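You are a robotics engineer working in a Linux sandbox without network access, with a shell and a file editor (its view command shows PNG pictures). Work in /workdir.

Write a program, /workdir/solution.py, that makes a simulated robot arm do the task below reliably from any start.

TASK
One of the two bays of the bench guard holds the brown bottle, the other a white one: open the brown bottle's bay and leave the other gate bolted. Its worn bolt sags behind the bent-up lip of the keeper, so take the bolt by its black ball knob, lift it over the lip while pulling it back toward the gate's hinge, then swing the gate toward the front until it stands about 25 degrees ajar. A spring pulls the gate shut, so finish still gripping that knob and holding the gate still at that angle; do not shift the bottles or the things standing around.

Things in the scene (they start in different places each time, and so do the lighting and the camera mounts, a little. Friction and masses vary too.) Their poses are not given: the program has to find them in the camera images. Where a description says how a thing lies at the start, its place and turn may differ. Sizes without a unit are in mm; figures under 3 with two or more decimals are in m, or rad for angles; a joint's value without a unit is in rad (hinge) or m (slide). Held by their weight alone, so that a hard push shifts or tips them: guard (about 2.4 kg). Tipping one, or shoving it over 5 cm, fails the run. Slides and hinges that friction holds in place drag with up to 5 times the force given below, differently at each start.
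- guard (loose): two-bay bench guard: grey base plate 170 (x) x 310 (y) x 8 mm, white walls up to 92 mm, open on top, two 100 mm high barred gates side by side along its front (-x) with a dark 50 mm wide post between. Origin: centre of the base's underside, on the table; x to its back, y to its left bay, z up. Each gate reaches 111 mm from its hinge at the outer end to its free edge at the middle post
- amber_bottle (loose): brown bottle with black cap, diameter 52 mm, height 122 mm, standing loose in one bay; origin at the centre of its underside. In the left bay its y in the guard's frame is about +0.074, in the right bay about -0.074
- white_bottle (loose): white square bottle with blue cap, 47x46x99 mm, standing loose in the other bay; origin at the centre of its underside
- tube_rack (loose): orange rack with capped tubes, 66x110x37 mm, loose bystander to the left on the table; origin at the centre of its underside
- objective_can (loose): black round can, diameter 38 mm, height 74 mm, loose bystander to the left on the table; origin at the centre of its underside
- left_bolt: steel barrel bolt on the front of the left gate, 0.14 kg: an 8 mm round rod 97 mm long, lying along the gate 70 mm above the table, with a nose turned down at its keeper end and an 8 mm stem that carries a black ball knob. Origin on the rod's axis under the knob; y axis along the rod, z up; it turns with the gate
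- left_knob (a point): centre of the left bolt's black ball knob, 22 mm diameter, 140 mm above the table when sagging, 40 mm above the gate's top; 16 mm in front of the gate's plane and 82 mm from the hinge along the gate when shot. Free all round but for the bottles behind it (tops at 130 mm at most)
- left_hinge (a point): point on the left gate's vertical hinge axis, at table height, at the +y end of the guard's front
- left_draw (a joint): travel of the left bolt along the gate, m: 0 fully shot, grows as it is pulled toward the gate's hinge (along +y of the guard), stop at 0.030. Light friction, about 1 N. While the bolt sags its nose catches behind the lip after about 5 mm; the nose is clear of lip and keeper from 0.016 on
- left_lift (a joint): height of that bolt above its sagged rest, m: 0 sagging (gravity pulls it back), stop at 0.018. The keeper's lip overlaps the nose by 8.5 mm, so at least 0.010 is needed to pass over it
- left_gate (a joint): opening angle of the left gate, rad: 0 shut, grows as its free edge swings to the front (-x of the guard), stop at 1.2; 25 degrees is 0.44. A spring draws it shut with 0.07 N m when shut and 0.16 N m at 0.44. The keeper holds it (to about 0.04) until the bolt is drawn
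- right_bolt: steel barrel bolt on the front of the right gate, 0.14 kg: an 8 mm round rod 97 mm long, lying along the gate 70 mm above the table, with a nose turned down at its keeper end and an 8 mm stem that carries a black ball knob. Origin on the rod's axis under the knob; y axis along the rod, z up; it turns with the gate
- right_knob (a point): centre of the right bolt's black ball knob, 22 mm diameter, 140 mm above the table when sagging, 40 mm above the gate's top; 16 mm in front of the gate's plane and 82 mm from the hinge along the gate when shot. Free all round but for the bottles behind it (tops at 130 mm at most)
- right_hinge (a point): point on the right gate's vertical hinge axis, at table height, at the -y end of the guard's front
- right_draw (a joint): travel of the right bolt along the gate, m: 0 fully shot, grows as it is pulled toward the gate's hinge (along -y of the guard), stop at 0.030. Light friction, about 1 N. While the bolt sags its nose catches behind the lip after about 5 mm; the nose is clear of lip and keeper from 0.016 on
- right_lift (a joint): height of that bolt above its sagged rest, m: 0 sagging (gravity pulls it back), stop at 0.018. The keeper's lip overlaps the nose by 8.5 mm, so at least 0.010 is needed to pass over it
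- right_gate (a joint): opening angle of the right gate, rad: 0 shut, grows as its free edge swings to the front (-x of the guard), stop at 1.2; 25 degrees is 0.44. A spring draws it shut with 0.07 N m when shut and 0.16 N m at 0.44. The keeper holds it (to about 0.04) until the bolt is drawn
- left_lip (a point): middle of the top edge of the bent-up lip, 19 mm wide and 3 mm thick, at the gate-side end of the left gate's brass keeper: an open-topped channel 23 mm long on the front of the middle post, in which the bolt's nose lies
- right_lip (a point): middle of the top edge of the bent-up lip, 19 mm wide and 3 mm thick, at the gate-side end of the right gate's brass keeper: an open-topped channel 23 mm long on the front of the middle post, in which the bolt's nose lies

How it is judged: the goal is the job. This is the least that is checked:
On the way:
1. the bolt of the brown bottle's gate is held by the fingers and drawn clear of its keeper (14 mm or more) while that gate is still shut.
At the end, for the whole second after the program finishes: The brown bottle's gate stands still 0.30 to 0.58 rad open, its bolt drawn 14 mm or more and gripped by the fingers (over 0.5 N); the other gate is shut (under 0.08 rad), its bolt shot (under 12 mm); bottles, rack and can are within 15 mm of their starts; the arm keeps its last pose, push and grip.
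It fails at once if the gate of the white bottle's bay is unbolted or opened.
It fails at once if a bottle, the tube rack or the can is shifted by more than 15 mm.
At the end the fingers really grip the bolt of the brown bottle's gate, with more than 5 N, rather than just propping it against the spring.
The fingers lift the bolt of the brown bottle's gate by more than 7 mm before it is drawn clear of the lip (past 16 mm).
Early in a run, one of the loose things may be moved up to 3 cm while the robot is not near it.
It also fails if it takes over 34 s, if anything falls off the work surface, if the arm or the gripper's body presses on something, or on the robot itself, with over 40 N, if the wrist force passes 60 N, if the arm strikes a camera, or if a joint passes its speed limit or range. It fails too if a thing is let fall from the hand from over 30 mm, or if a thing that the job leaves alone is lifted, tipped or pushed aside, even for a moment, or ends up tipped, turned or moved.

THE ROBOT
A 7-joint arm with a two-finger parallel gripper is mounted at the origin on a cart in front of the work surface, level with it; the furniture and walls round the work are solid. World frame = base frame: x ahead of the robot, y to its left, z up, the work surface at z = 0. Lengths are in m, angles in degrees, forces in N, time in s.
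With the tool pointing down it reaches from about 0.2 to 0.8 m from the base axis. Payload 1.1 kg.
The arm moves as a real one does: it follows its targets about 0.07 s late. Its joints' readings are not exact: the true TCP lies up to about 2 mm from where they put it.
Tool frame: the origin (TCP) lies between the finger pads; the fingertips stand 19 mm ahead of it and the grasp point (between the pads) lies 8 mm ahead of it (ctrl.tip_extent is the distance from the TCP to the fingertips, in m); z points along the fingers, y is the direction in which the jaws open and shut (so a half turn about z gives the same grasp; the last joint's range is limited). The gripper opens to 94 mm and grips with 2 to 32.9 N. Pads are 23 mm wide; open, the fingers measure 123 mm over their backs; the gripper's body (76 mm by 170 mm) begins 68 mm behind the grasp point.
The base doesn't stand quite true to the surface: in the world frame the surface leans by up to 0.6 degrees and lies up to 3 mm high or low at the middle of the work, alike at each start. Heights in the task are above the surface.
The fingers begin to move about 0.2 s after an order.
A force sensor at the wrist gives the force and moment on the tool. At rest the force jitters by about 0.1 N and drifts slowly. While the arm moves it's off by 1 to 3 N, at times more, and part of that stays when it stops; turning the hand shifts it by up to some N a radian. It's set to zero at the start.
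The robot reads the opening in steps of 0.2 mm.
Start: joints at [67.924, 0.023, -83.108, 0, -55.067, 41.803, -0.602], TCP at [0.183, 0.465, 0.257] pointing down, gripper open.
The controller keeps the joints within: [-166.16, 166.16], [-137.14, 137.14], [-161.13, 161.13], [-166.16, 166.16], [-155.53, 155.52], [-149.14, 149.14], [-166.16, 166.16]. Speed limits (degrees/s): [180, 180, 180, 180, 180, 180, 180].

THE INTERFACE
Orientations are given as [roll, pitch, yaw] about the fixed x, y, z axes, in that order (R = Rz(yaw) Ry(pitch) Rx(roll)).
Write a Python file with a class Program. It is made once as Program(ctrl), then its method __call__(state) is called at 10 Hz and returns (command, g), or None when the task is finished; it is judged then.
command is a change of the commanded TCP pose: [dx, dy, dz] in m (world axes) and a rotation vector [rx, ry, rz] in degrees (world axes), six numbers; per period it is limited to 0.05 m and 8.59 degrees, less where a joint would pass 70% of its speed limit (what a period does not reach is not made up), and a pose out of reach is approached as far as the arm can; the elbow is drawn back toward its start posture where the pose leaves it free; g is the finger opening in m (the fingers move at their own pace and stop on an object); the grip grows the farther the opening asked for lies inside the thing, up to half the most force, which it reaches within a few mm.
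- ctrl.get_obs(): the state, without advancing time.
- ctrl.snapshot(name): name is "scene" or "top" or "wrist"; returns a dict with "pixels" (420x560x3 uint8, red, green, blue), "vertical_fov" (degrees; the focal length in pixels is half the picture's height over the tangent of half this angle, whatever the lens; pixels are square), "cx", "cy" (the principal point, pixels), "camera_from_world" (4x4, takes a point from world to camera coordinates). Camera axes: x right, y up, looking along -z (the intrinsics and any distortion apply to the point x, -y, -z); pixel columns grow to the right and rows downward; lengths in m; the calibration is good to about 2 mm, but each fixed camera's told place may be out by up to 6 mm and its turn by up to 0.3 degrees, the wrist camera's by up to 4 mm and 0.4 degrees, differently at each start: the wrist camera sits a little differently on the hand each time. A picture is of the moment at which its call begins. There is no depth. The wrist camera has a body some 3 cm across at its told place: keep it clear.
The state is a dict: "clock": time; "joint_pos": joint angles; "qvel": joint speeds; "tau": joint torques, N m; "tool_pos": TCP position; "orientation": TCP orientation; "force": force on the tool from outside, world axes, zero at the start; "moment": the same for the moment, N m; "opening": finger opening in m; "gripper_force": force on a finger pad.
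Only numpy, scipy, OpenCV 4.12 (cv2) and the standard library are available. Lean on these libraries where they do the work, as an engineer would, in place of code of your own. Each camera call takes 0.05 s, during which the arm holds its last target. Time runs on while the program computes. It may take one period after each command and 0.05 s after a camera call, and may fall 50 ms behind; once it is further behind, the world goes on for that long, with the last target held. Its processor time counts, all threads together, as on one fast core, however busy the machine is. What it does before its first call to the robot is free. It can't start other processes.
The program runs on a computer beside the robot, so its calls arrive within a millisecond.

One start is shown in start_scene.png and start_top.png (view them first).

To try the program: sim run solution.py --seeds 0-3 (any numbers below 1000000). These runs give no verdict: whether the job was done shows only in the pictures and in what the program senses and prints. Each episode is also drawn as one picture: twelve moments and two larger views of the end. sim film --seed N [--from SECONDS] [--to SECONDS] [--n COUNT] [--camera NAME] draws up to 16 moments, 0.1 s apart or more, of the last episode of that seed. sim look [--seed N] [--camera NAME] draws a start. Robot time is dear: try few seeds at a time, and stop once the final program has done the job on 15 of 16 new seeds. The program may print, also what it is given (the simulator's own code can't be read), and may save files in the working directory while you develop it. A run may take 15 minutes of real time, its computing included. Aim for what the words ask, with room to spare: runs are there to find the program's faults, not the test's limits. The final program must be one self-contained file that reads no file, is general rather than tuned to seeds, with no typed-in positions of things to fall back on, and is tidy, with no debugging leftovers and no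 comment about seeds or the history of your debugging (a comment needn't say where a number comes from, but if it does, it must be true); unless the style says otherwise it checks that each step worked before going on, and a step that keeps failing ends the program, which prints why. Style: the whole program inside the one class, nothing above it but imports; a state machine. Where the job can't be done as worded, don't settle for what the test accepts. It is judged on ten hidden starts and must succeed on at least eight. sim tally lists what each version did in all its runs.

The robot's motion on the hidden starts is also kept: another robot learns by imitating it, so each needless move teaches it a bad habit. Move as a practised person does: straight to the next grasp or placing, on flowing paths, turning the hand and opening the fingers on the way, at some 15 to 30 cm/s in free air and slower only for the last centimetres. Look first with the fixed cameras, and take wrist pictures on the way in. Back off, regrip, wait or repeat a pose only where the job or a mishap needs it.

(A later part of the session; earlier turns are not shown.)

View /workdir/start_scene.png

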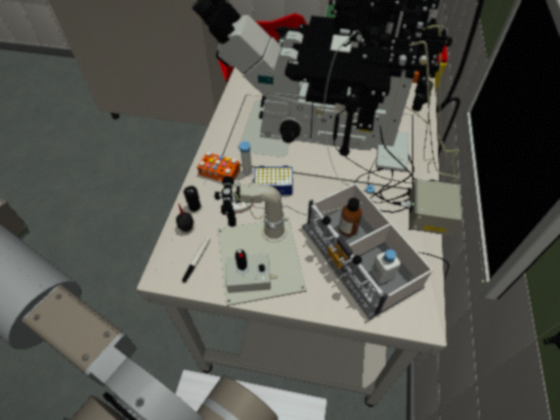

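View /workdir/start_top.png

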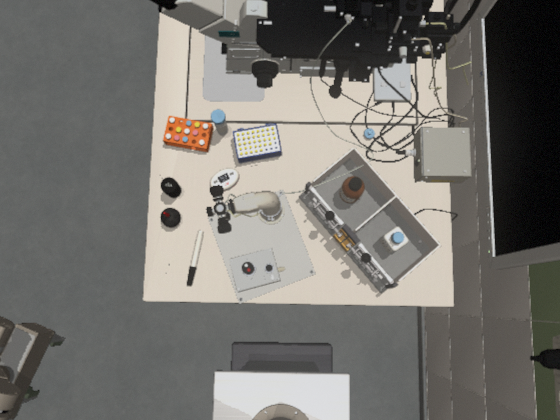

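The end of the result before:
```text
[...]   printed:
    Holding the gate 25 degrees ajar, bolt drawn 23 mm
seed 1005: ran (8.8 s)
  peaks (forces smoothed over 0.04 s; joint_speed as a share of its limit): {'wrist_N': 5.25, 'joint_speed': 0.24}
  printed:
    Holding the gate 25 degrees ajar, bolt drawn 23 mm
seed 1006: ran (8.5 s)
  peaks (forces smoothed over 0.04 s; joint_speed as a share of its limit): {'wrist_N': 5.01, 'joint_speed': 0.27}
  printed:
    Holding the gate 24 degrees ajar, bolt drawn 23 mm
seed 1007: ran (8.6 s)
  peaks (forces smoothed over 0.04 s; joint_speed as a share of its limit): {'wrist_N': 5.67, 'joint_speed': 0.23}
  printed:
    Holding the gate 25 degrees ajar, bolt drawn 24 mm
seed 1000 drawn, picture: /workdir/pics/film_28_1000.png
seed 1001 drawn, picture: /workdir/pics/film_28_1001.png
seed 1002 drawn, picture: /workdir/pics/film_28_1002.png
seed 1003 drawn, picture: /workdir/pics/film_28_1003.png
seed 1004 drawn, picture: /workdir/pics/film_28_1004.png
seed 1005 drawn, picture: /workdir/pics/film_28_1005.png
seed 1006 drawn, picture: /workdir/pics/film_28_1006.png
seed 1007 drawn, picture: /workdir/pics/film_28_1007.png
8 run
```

```bash
cd /workdir; cat > ends.py <<'E'
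import sys,glob,cv2,numpy as np,subprocess,os
o=[]
for s in range(int(sys.argv[1]),int(sys.argv[2])+1):
    f=max(glob.glob(f'pics/film_*_{s}.png'),key=os.path.getmtime);im=cv2.imread(f)
    st=cv2.resize(cv2.imread(subprocess.check_output(f'sim look --seed {s} --camera top',shell=True,text=True).split()[1]),(600,450))
    top=im[675:1125,600:];bl=cv2.addWeighted(st,.5,top,.5,0)
    o.append(cv2.putText(np.hstack([cv2.resize(im[675:1125,:600],(400,300)),cv2.resize(bl[100:340,140:510],(462,300))]),str(s),(5,290),0,.8,(0,0,255),2))
cv2.imwrite('m.png',np.vstack([np.hstack(o[i:i+2]) for i in range(0,len(o),2)]))
E
python3 ends.py 1000 1007
```

View /workdir/m.png

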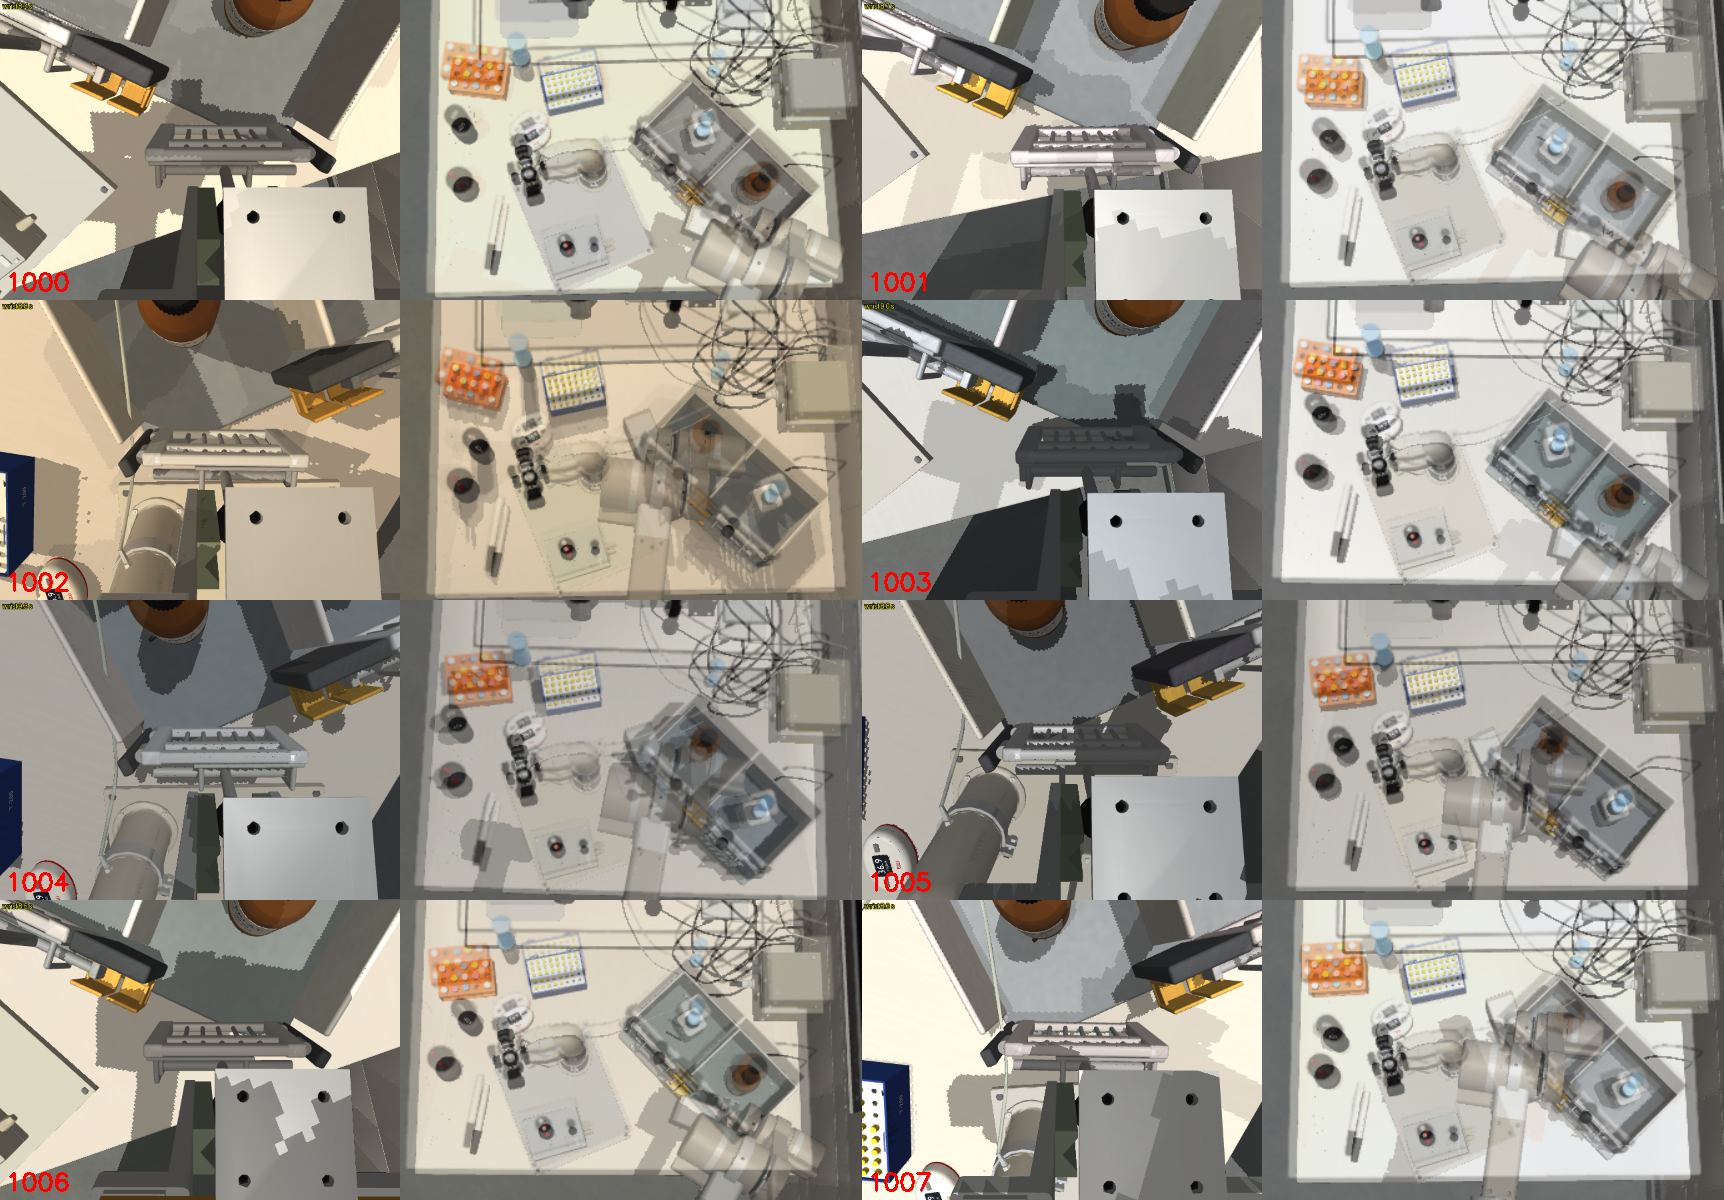

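```bash
cd /workdir; sim run solution.py --seeds 1008-1015 | grep -v drawn,; python3 - <<'E'
s=open('ends.py').read()
s=s.replace("bl=cv2.addWeighted","""g=lambda i:cv2.GaussianBlur(cv2.cvtColor(i,6),(0,0),1.5).astype('f4');d,_=cv2.phaseCorrelate(g(top)[:200],g(st)[:200]);M=np.float32([[1,0,d[0]],[0,1,d[1]]]);mk=np.zeros((450,600),'u1');mk[10:150,150:520]=1;mk[150:320,150:240]=1;_,M=cv2.findTransformECC(g(top),g(st),M,cv2.MOTION_AFFINE,(3,60,1e-5),mk);st=cv2.warpAffine(st,M,(600,450),flags=17);bl=cv2.addWeighted""")
s=s.replace("'m.png'","sys.argv[3]")
open('ends.py','w').write(s)
E
python3 ends.py 1000 1007 m.png; python3 ends.py 1008 1015 m2.png
```

View /workdir/m.png

View /workdir/m2.png

```text
seed 1008: ran (8.9 s)
  peaks (forces smoothed over 0.04 s; joint_speed as a share of its limit): {'wrist_N': 4.48, 'joint_speed': 0.22}
  printed:
    Holding the gate 25 degrees ajar, bolt drawn 23 mm
seed 1009: ran (9.2 s)
  peaks (forces smoothed over 0.04 s; joint_speed as a share of its limit): {'wrist_N': 5.38, 'joint_speed': 0.23}
  printed:
    Holding the gate 26 degrees ajar, bolt drawn 23 mm
seed 1010: ran (8.9 s)
  peaks (forces smoothed over 0.04 s; joint_speed as a share of its limit): {'wrist_N': 5.06, 'joint_speed': 0.24}
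  printed:
    Holding the gate 25 degrees ajar, bolt drawn 23 mm
seed 1011: ran (9.2 s)
  peaks (forces smoothed over 0.04 s; joint_speed as a share of its limit): {'wrist_N': 5.16, 'joint_speed': 0.23}
  printed:
    Holding the gate 25 degrees ajar, bolt drawn 23 mm
seed 1012: ran (9.4 s)
  peaks (forces smoothed over 0.04 s; joint_speed as a share of its limit): {'wrist_N': 4.73, 'joint_speed': 0.23}
  printed:
    Holding the gate 26 degrees ajar, bolt drawn 23 mm
seed 1013: ran (8.6 s)
  peaks (forces smoothed over 0.04 s; joint_speed as a share of its limit): {'wrist_N': 5.68, 'joint_speed': 0.27}
  printed:
    Holding the gate 24 degrees ajar, bolt drawn 22 mm
seed 1014: ran (9.2 s)
  peaks (forces smoothed over 0.04 s; joint_speed as a share of its limit): {'wrist_N': 5.16, 'joint_speed': 0.23}
  printed:
    Holding the gate 25 degrees ajar, bolt drawn 23 mm
seed 1015: ran (8.4 s)
  peaks (forces smoothed over 0.04 s; joint_speed as a share of its limit): {'wrist_N': 5.14, 'joint_speed': 0.27}
  printed:
    Holding the gate 24 degrees ajar, bolt drawn 23 mm
8 run
```

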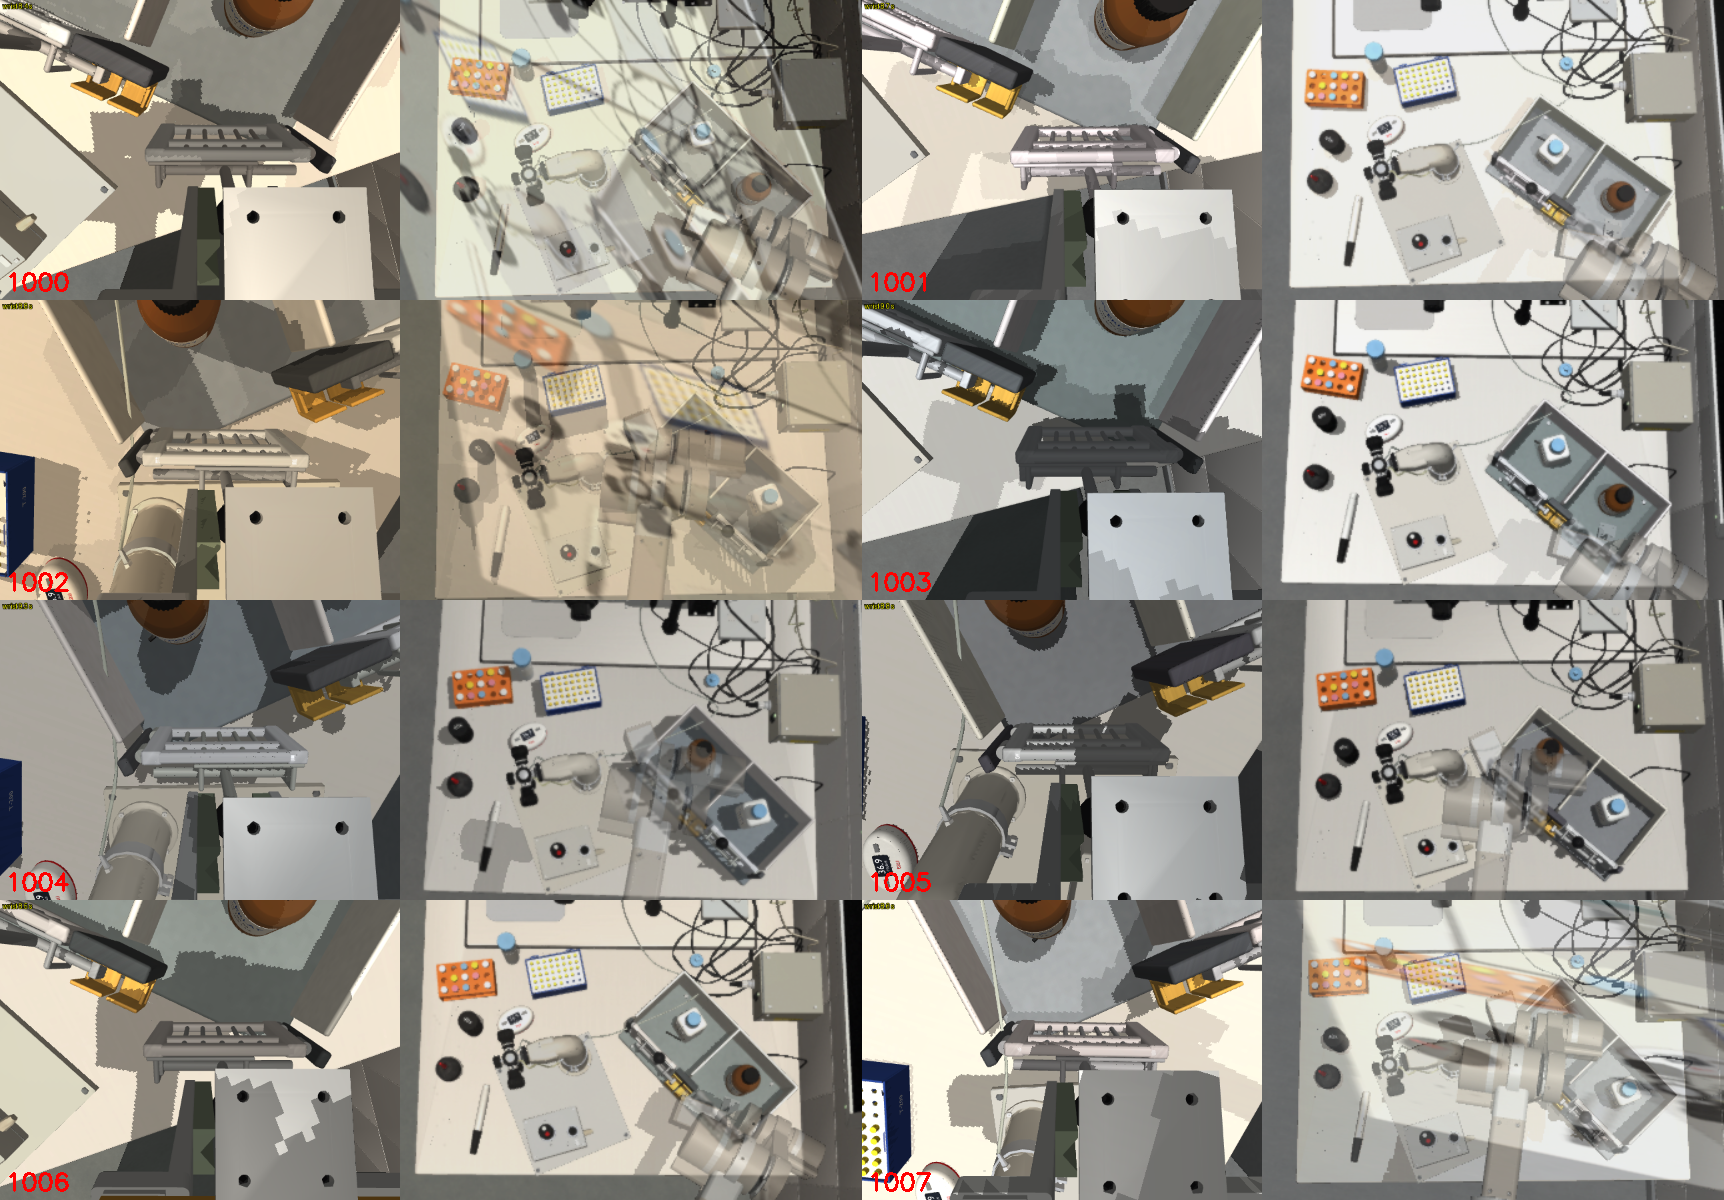

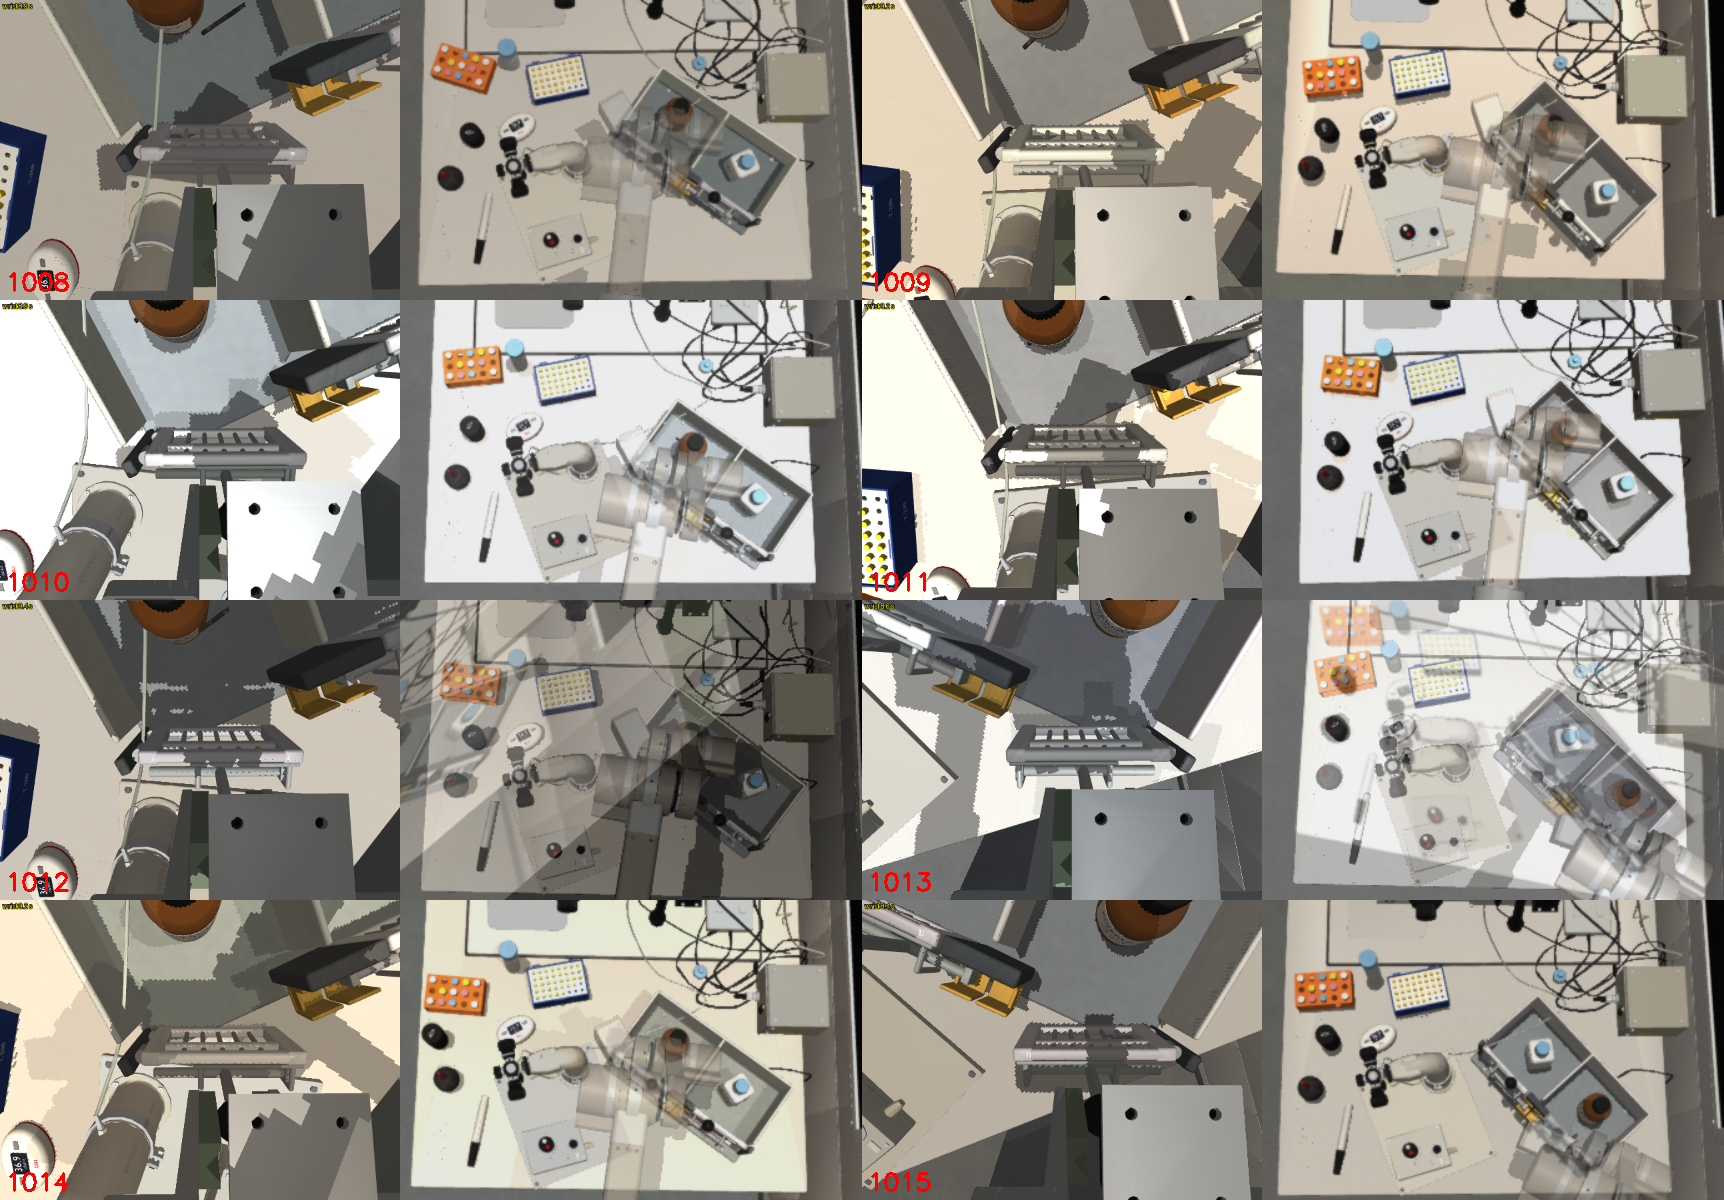

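```bash
cd /workdir; python3 - <<'E'
import glob,cv2,numpy as np,subprocess,os
o=[]
for s in (1000,1002,1007,1012,1013):
    top=cv2.imread(max(glob.glob(f'pics/film_*_{s}.png'),key=os.path.getmtime))[675:1125,600:]
    st=cv2.resize(cv2.imread(subprocess.check_output(f'sim look --seed {s} --camera top',shell=True,text=True).split()[1]),(600,450))
    _,_,_,q=cv2.minMaxLoc(cv2.matchTemplate(top[0:180,150:330],st[20:150,170:310],cv2.TM_CCOEFF_NORMED));d=(q[0]-20,q[1]-20);print(d)
    st=cv2.warpAffine(st,np.float32([[1,0,d[0]],[0,1,d[1]]]),(600,450))
    o.append(cv2.putText(cv2.resize(cv2.addWeighted(st,.5,top,.5,0)[100:340,140:510],None,fx=1.55,fy=1.55),str(s),(5,360),0,.8,(0,0,255),2))
o.append(o[0]*0);cv2.imwrite('m.png',np.vstack([np.hstack(o[:3]),np.hstack(o[3:])]))
E
sim tally | tail -20; head -95 solution.py
```

View /workdir/m.png

```text
(4, 13)
(4, 13)
(4, 13)
(5, 13)
(5, 13)
version 1, probe0.py: 2 runs, on seeds 0-1; peak wrist force 0 N, highest fall 0 mm, largest shift of a thing to be left alone 0 mm
version 2, dev.py: 1 runs, on seeds 5; peak wrist force 2 N, highest fall 0 mm, largest shift of a thing to be left alone 0 mm
version 3, dev.py: 2 runs, on seeds 4-5; peak wrist force 7 N, highest fall 0 mm, largest shift of a thing to be left alone 2 mm
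version 4, dev.py: 4 runs, on seeds 1-4; peak wrist force 7 N, highest fall 0 mm, largest shift of a thing to be left alone 2 mm
version 5, dev.py: 3 runs, on seeds 6-8; peak wrist force 2 N, highest fall 0 mm, largest shift of a thing to be left alone 0 mm
version 6, dev.py: 1 runs, on seeds 9; peak wrist force 6 N, highest fall 0 mm, largest shift of a thing to be left alone 1 mm
version 7, dev.py: 1 runs, on seeds 10; peak wrist force 16 N, highest fall 0 mm, largest shift of a thing to be left alone 2 mm
version 8, dev.py: 1 runs, on seeds 11; peak wrist force 5 N, highest fall 0 mm, largest shift of a thing to be left alone 1 mm
version 9, dev.py: 3 runs, on seeds 5,20,23; peak wrist force 5 N, highest fall 0 mm, largest shift of a thing to be left alone 2 mm
version 10, dev.py: 2 runs, on seeds 23,30; peak wrist force 5 N, highest fall 0 mm, largest shift of a thing to be left alone 2 mm
version 11, solution.py as it stands: 16 runs, on seeds 1000-1015; peak wrist force 7 N, highest fall 0 mm, largest shift of a thing to be left alone 2 mm
import itertools

import cv2
import numpy as np
from scipy.optimize import least_squares
from scipy.spatial.transform import Rotation


class Program:
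    """Unbolts the gate of the brown bottle's bay and holds it ajar by its knob.

    States: survey -> approach -> grip -> lift -> draw -> swing -> hold.
    After a mishap: (put_back ->) back_off -> approach, a limited number of times.
    Lengths are in m, angles in rad, forces in N, times in s.
    """

    PERIOD = 0.1
    UP = np.array([0.0, 0.0, 1.0])

    # The guard.
    KNOB_RADIUS = 0.011
    KNOB_HEIGHT = 0.140
    KNOB_SPACING = 0.118
    KNOB_TO_HINGE = 0.082
    KNOB_TO_GATE = 0.016
    DRAW_STOP = 0.030
    GATE_HEIGHT = 0.100
    KEEPER_HEIGHT = 0.070
    BOTTLE_BEHIND_KNOBS = 0.085
    BOTTLE_ASIDE = 0.074
    BOTTLE_SHOULDER = 0.095

    # Colours, as HSV ranges.
    BRASS = ((10, 70, 70), (35, 255, 255))
    BROWN = ((3, 60, 35), (19, 255, 190))
    BLUE = ((85, 45, 130), (112, 255, 255))

    # The robot. Two holes in a bracket on the hand are always in the wrist camera's view;
    # their places in the tool frame were measured from wrist pictures, against the fingers.
    REACH = 0.8
    BRACKET_HOLES = np.array([[-0.0515, 0.0090, -0.0862], [-0.0515, -0.0060, -0.0862]])
    BRACKET_HOLE_RADIUS = 0.00105

    # The approach.
    TRAVEL_SPEED = 0.28
    TRAVEL_RAMP = 0.8
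    DESCENT_TIME = 1.4
    LOOK_DISTANCES = (0.09, 0.045, 0.015)
    LOOK_HEIGHT = 0.11
    APPROACH_OPENING = 0.050
    KNOB_AHEAD_OF_TCP = 0.005
    # The jaws aim a little toward the hinge and the front, the two ways a shot bolt can give.
    AIM_TO_HINGE = 0.0015
    AIM_TO_FRONT = 0.0010

    # The work on the bolt.
    LIFT, LIFT_TIME = 0.0125, 0.6
    # Joint friction keeps the arm short of a rise until the draw sets its joints moving.
    OVERLIFT, MAX_OVERLIFT = 0.004, 0.010
    DRAW, DRAW_TIME = 0.0225, 0.8
    GATE_ANGLE, SWING_TIME = np.radians(25.0), 1.1

    # The checks.
    LIFT_TO_START_DRAW = 0.009
    DRAW_CLEAR = 0.0175
    ANGLE_TOLERANCE = 0.09
    STEP_TIMEOUT = 3.0
    FIRM_GRIP = 8.0
    JAM_FORCE = 12.0
    ATTEMPTS = 3

    def __init__(self, ctrl):
        cv2.setNumThreads(1)
        self.ctrl = ctrl
        self.time = 0.0
        self.began = {}
        self.attempt = 1
        self.camera_shift = None
        self.bolt_touched = False
        self.grasp_draw = self.AIM_TO_HINGE
        self.enter(self.survey)

    def __call__(self, state):
        self.time += self.PERIOD
        return self.stage(state)

    def enter(self, stage):
        self.stage = stage
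        self.began[stage] = self.time - self.PERIOD

    def proceed(self, stage, state):
        """Enter a state and let it give this period's command."""
        self.enter(stage)
        return stage(state)
```

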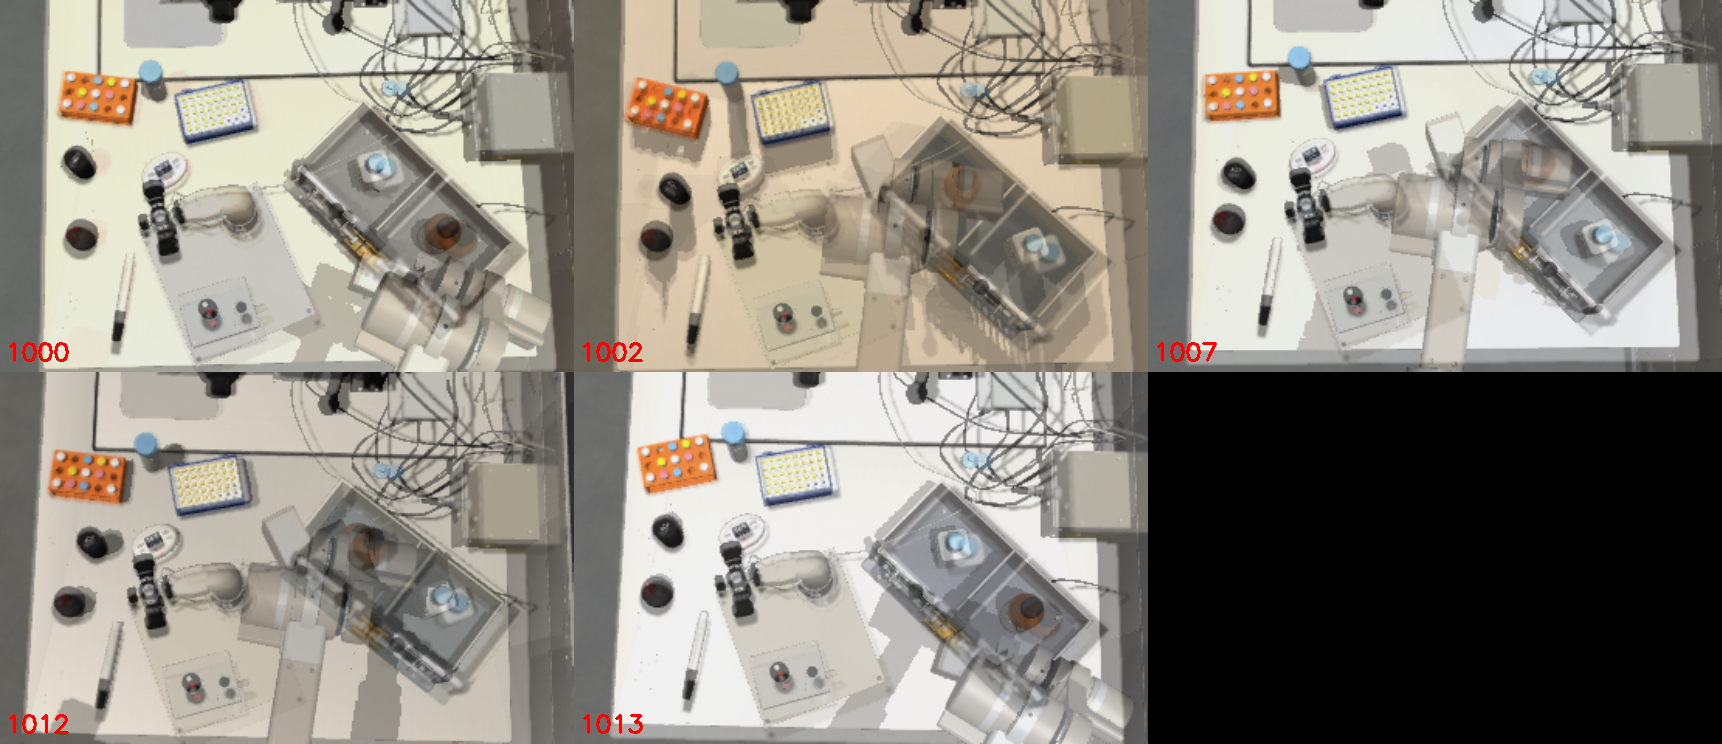

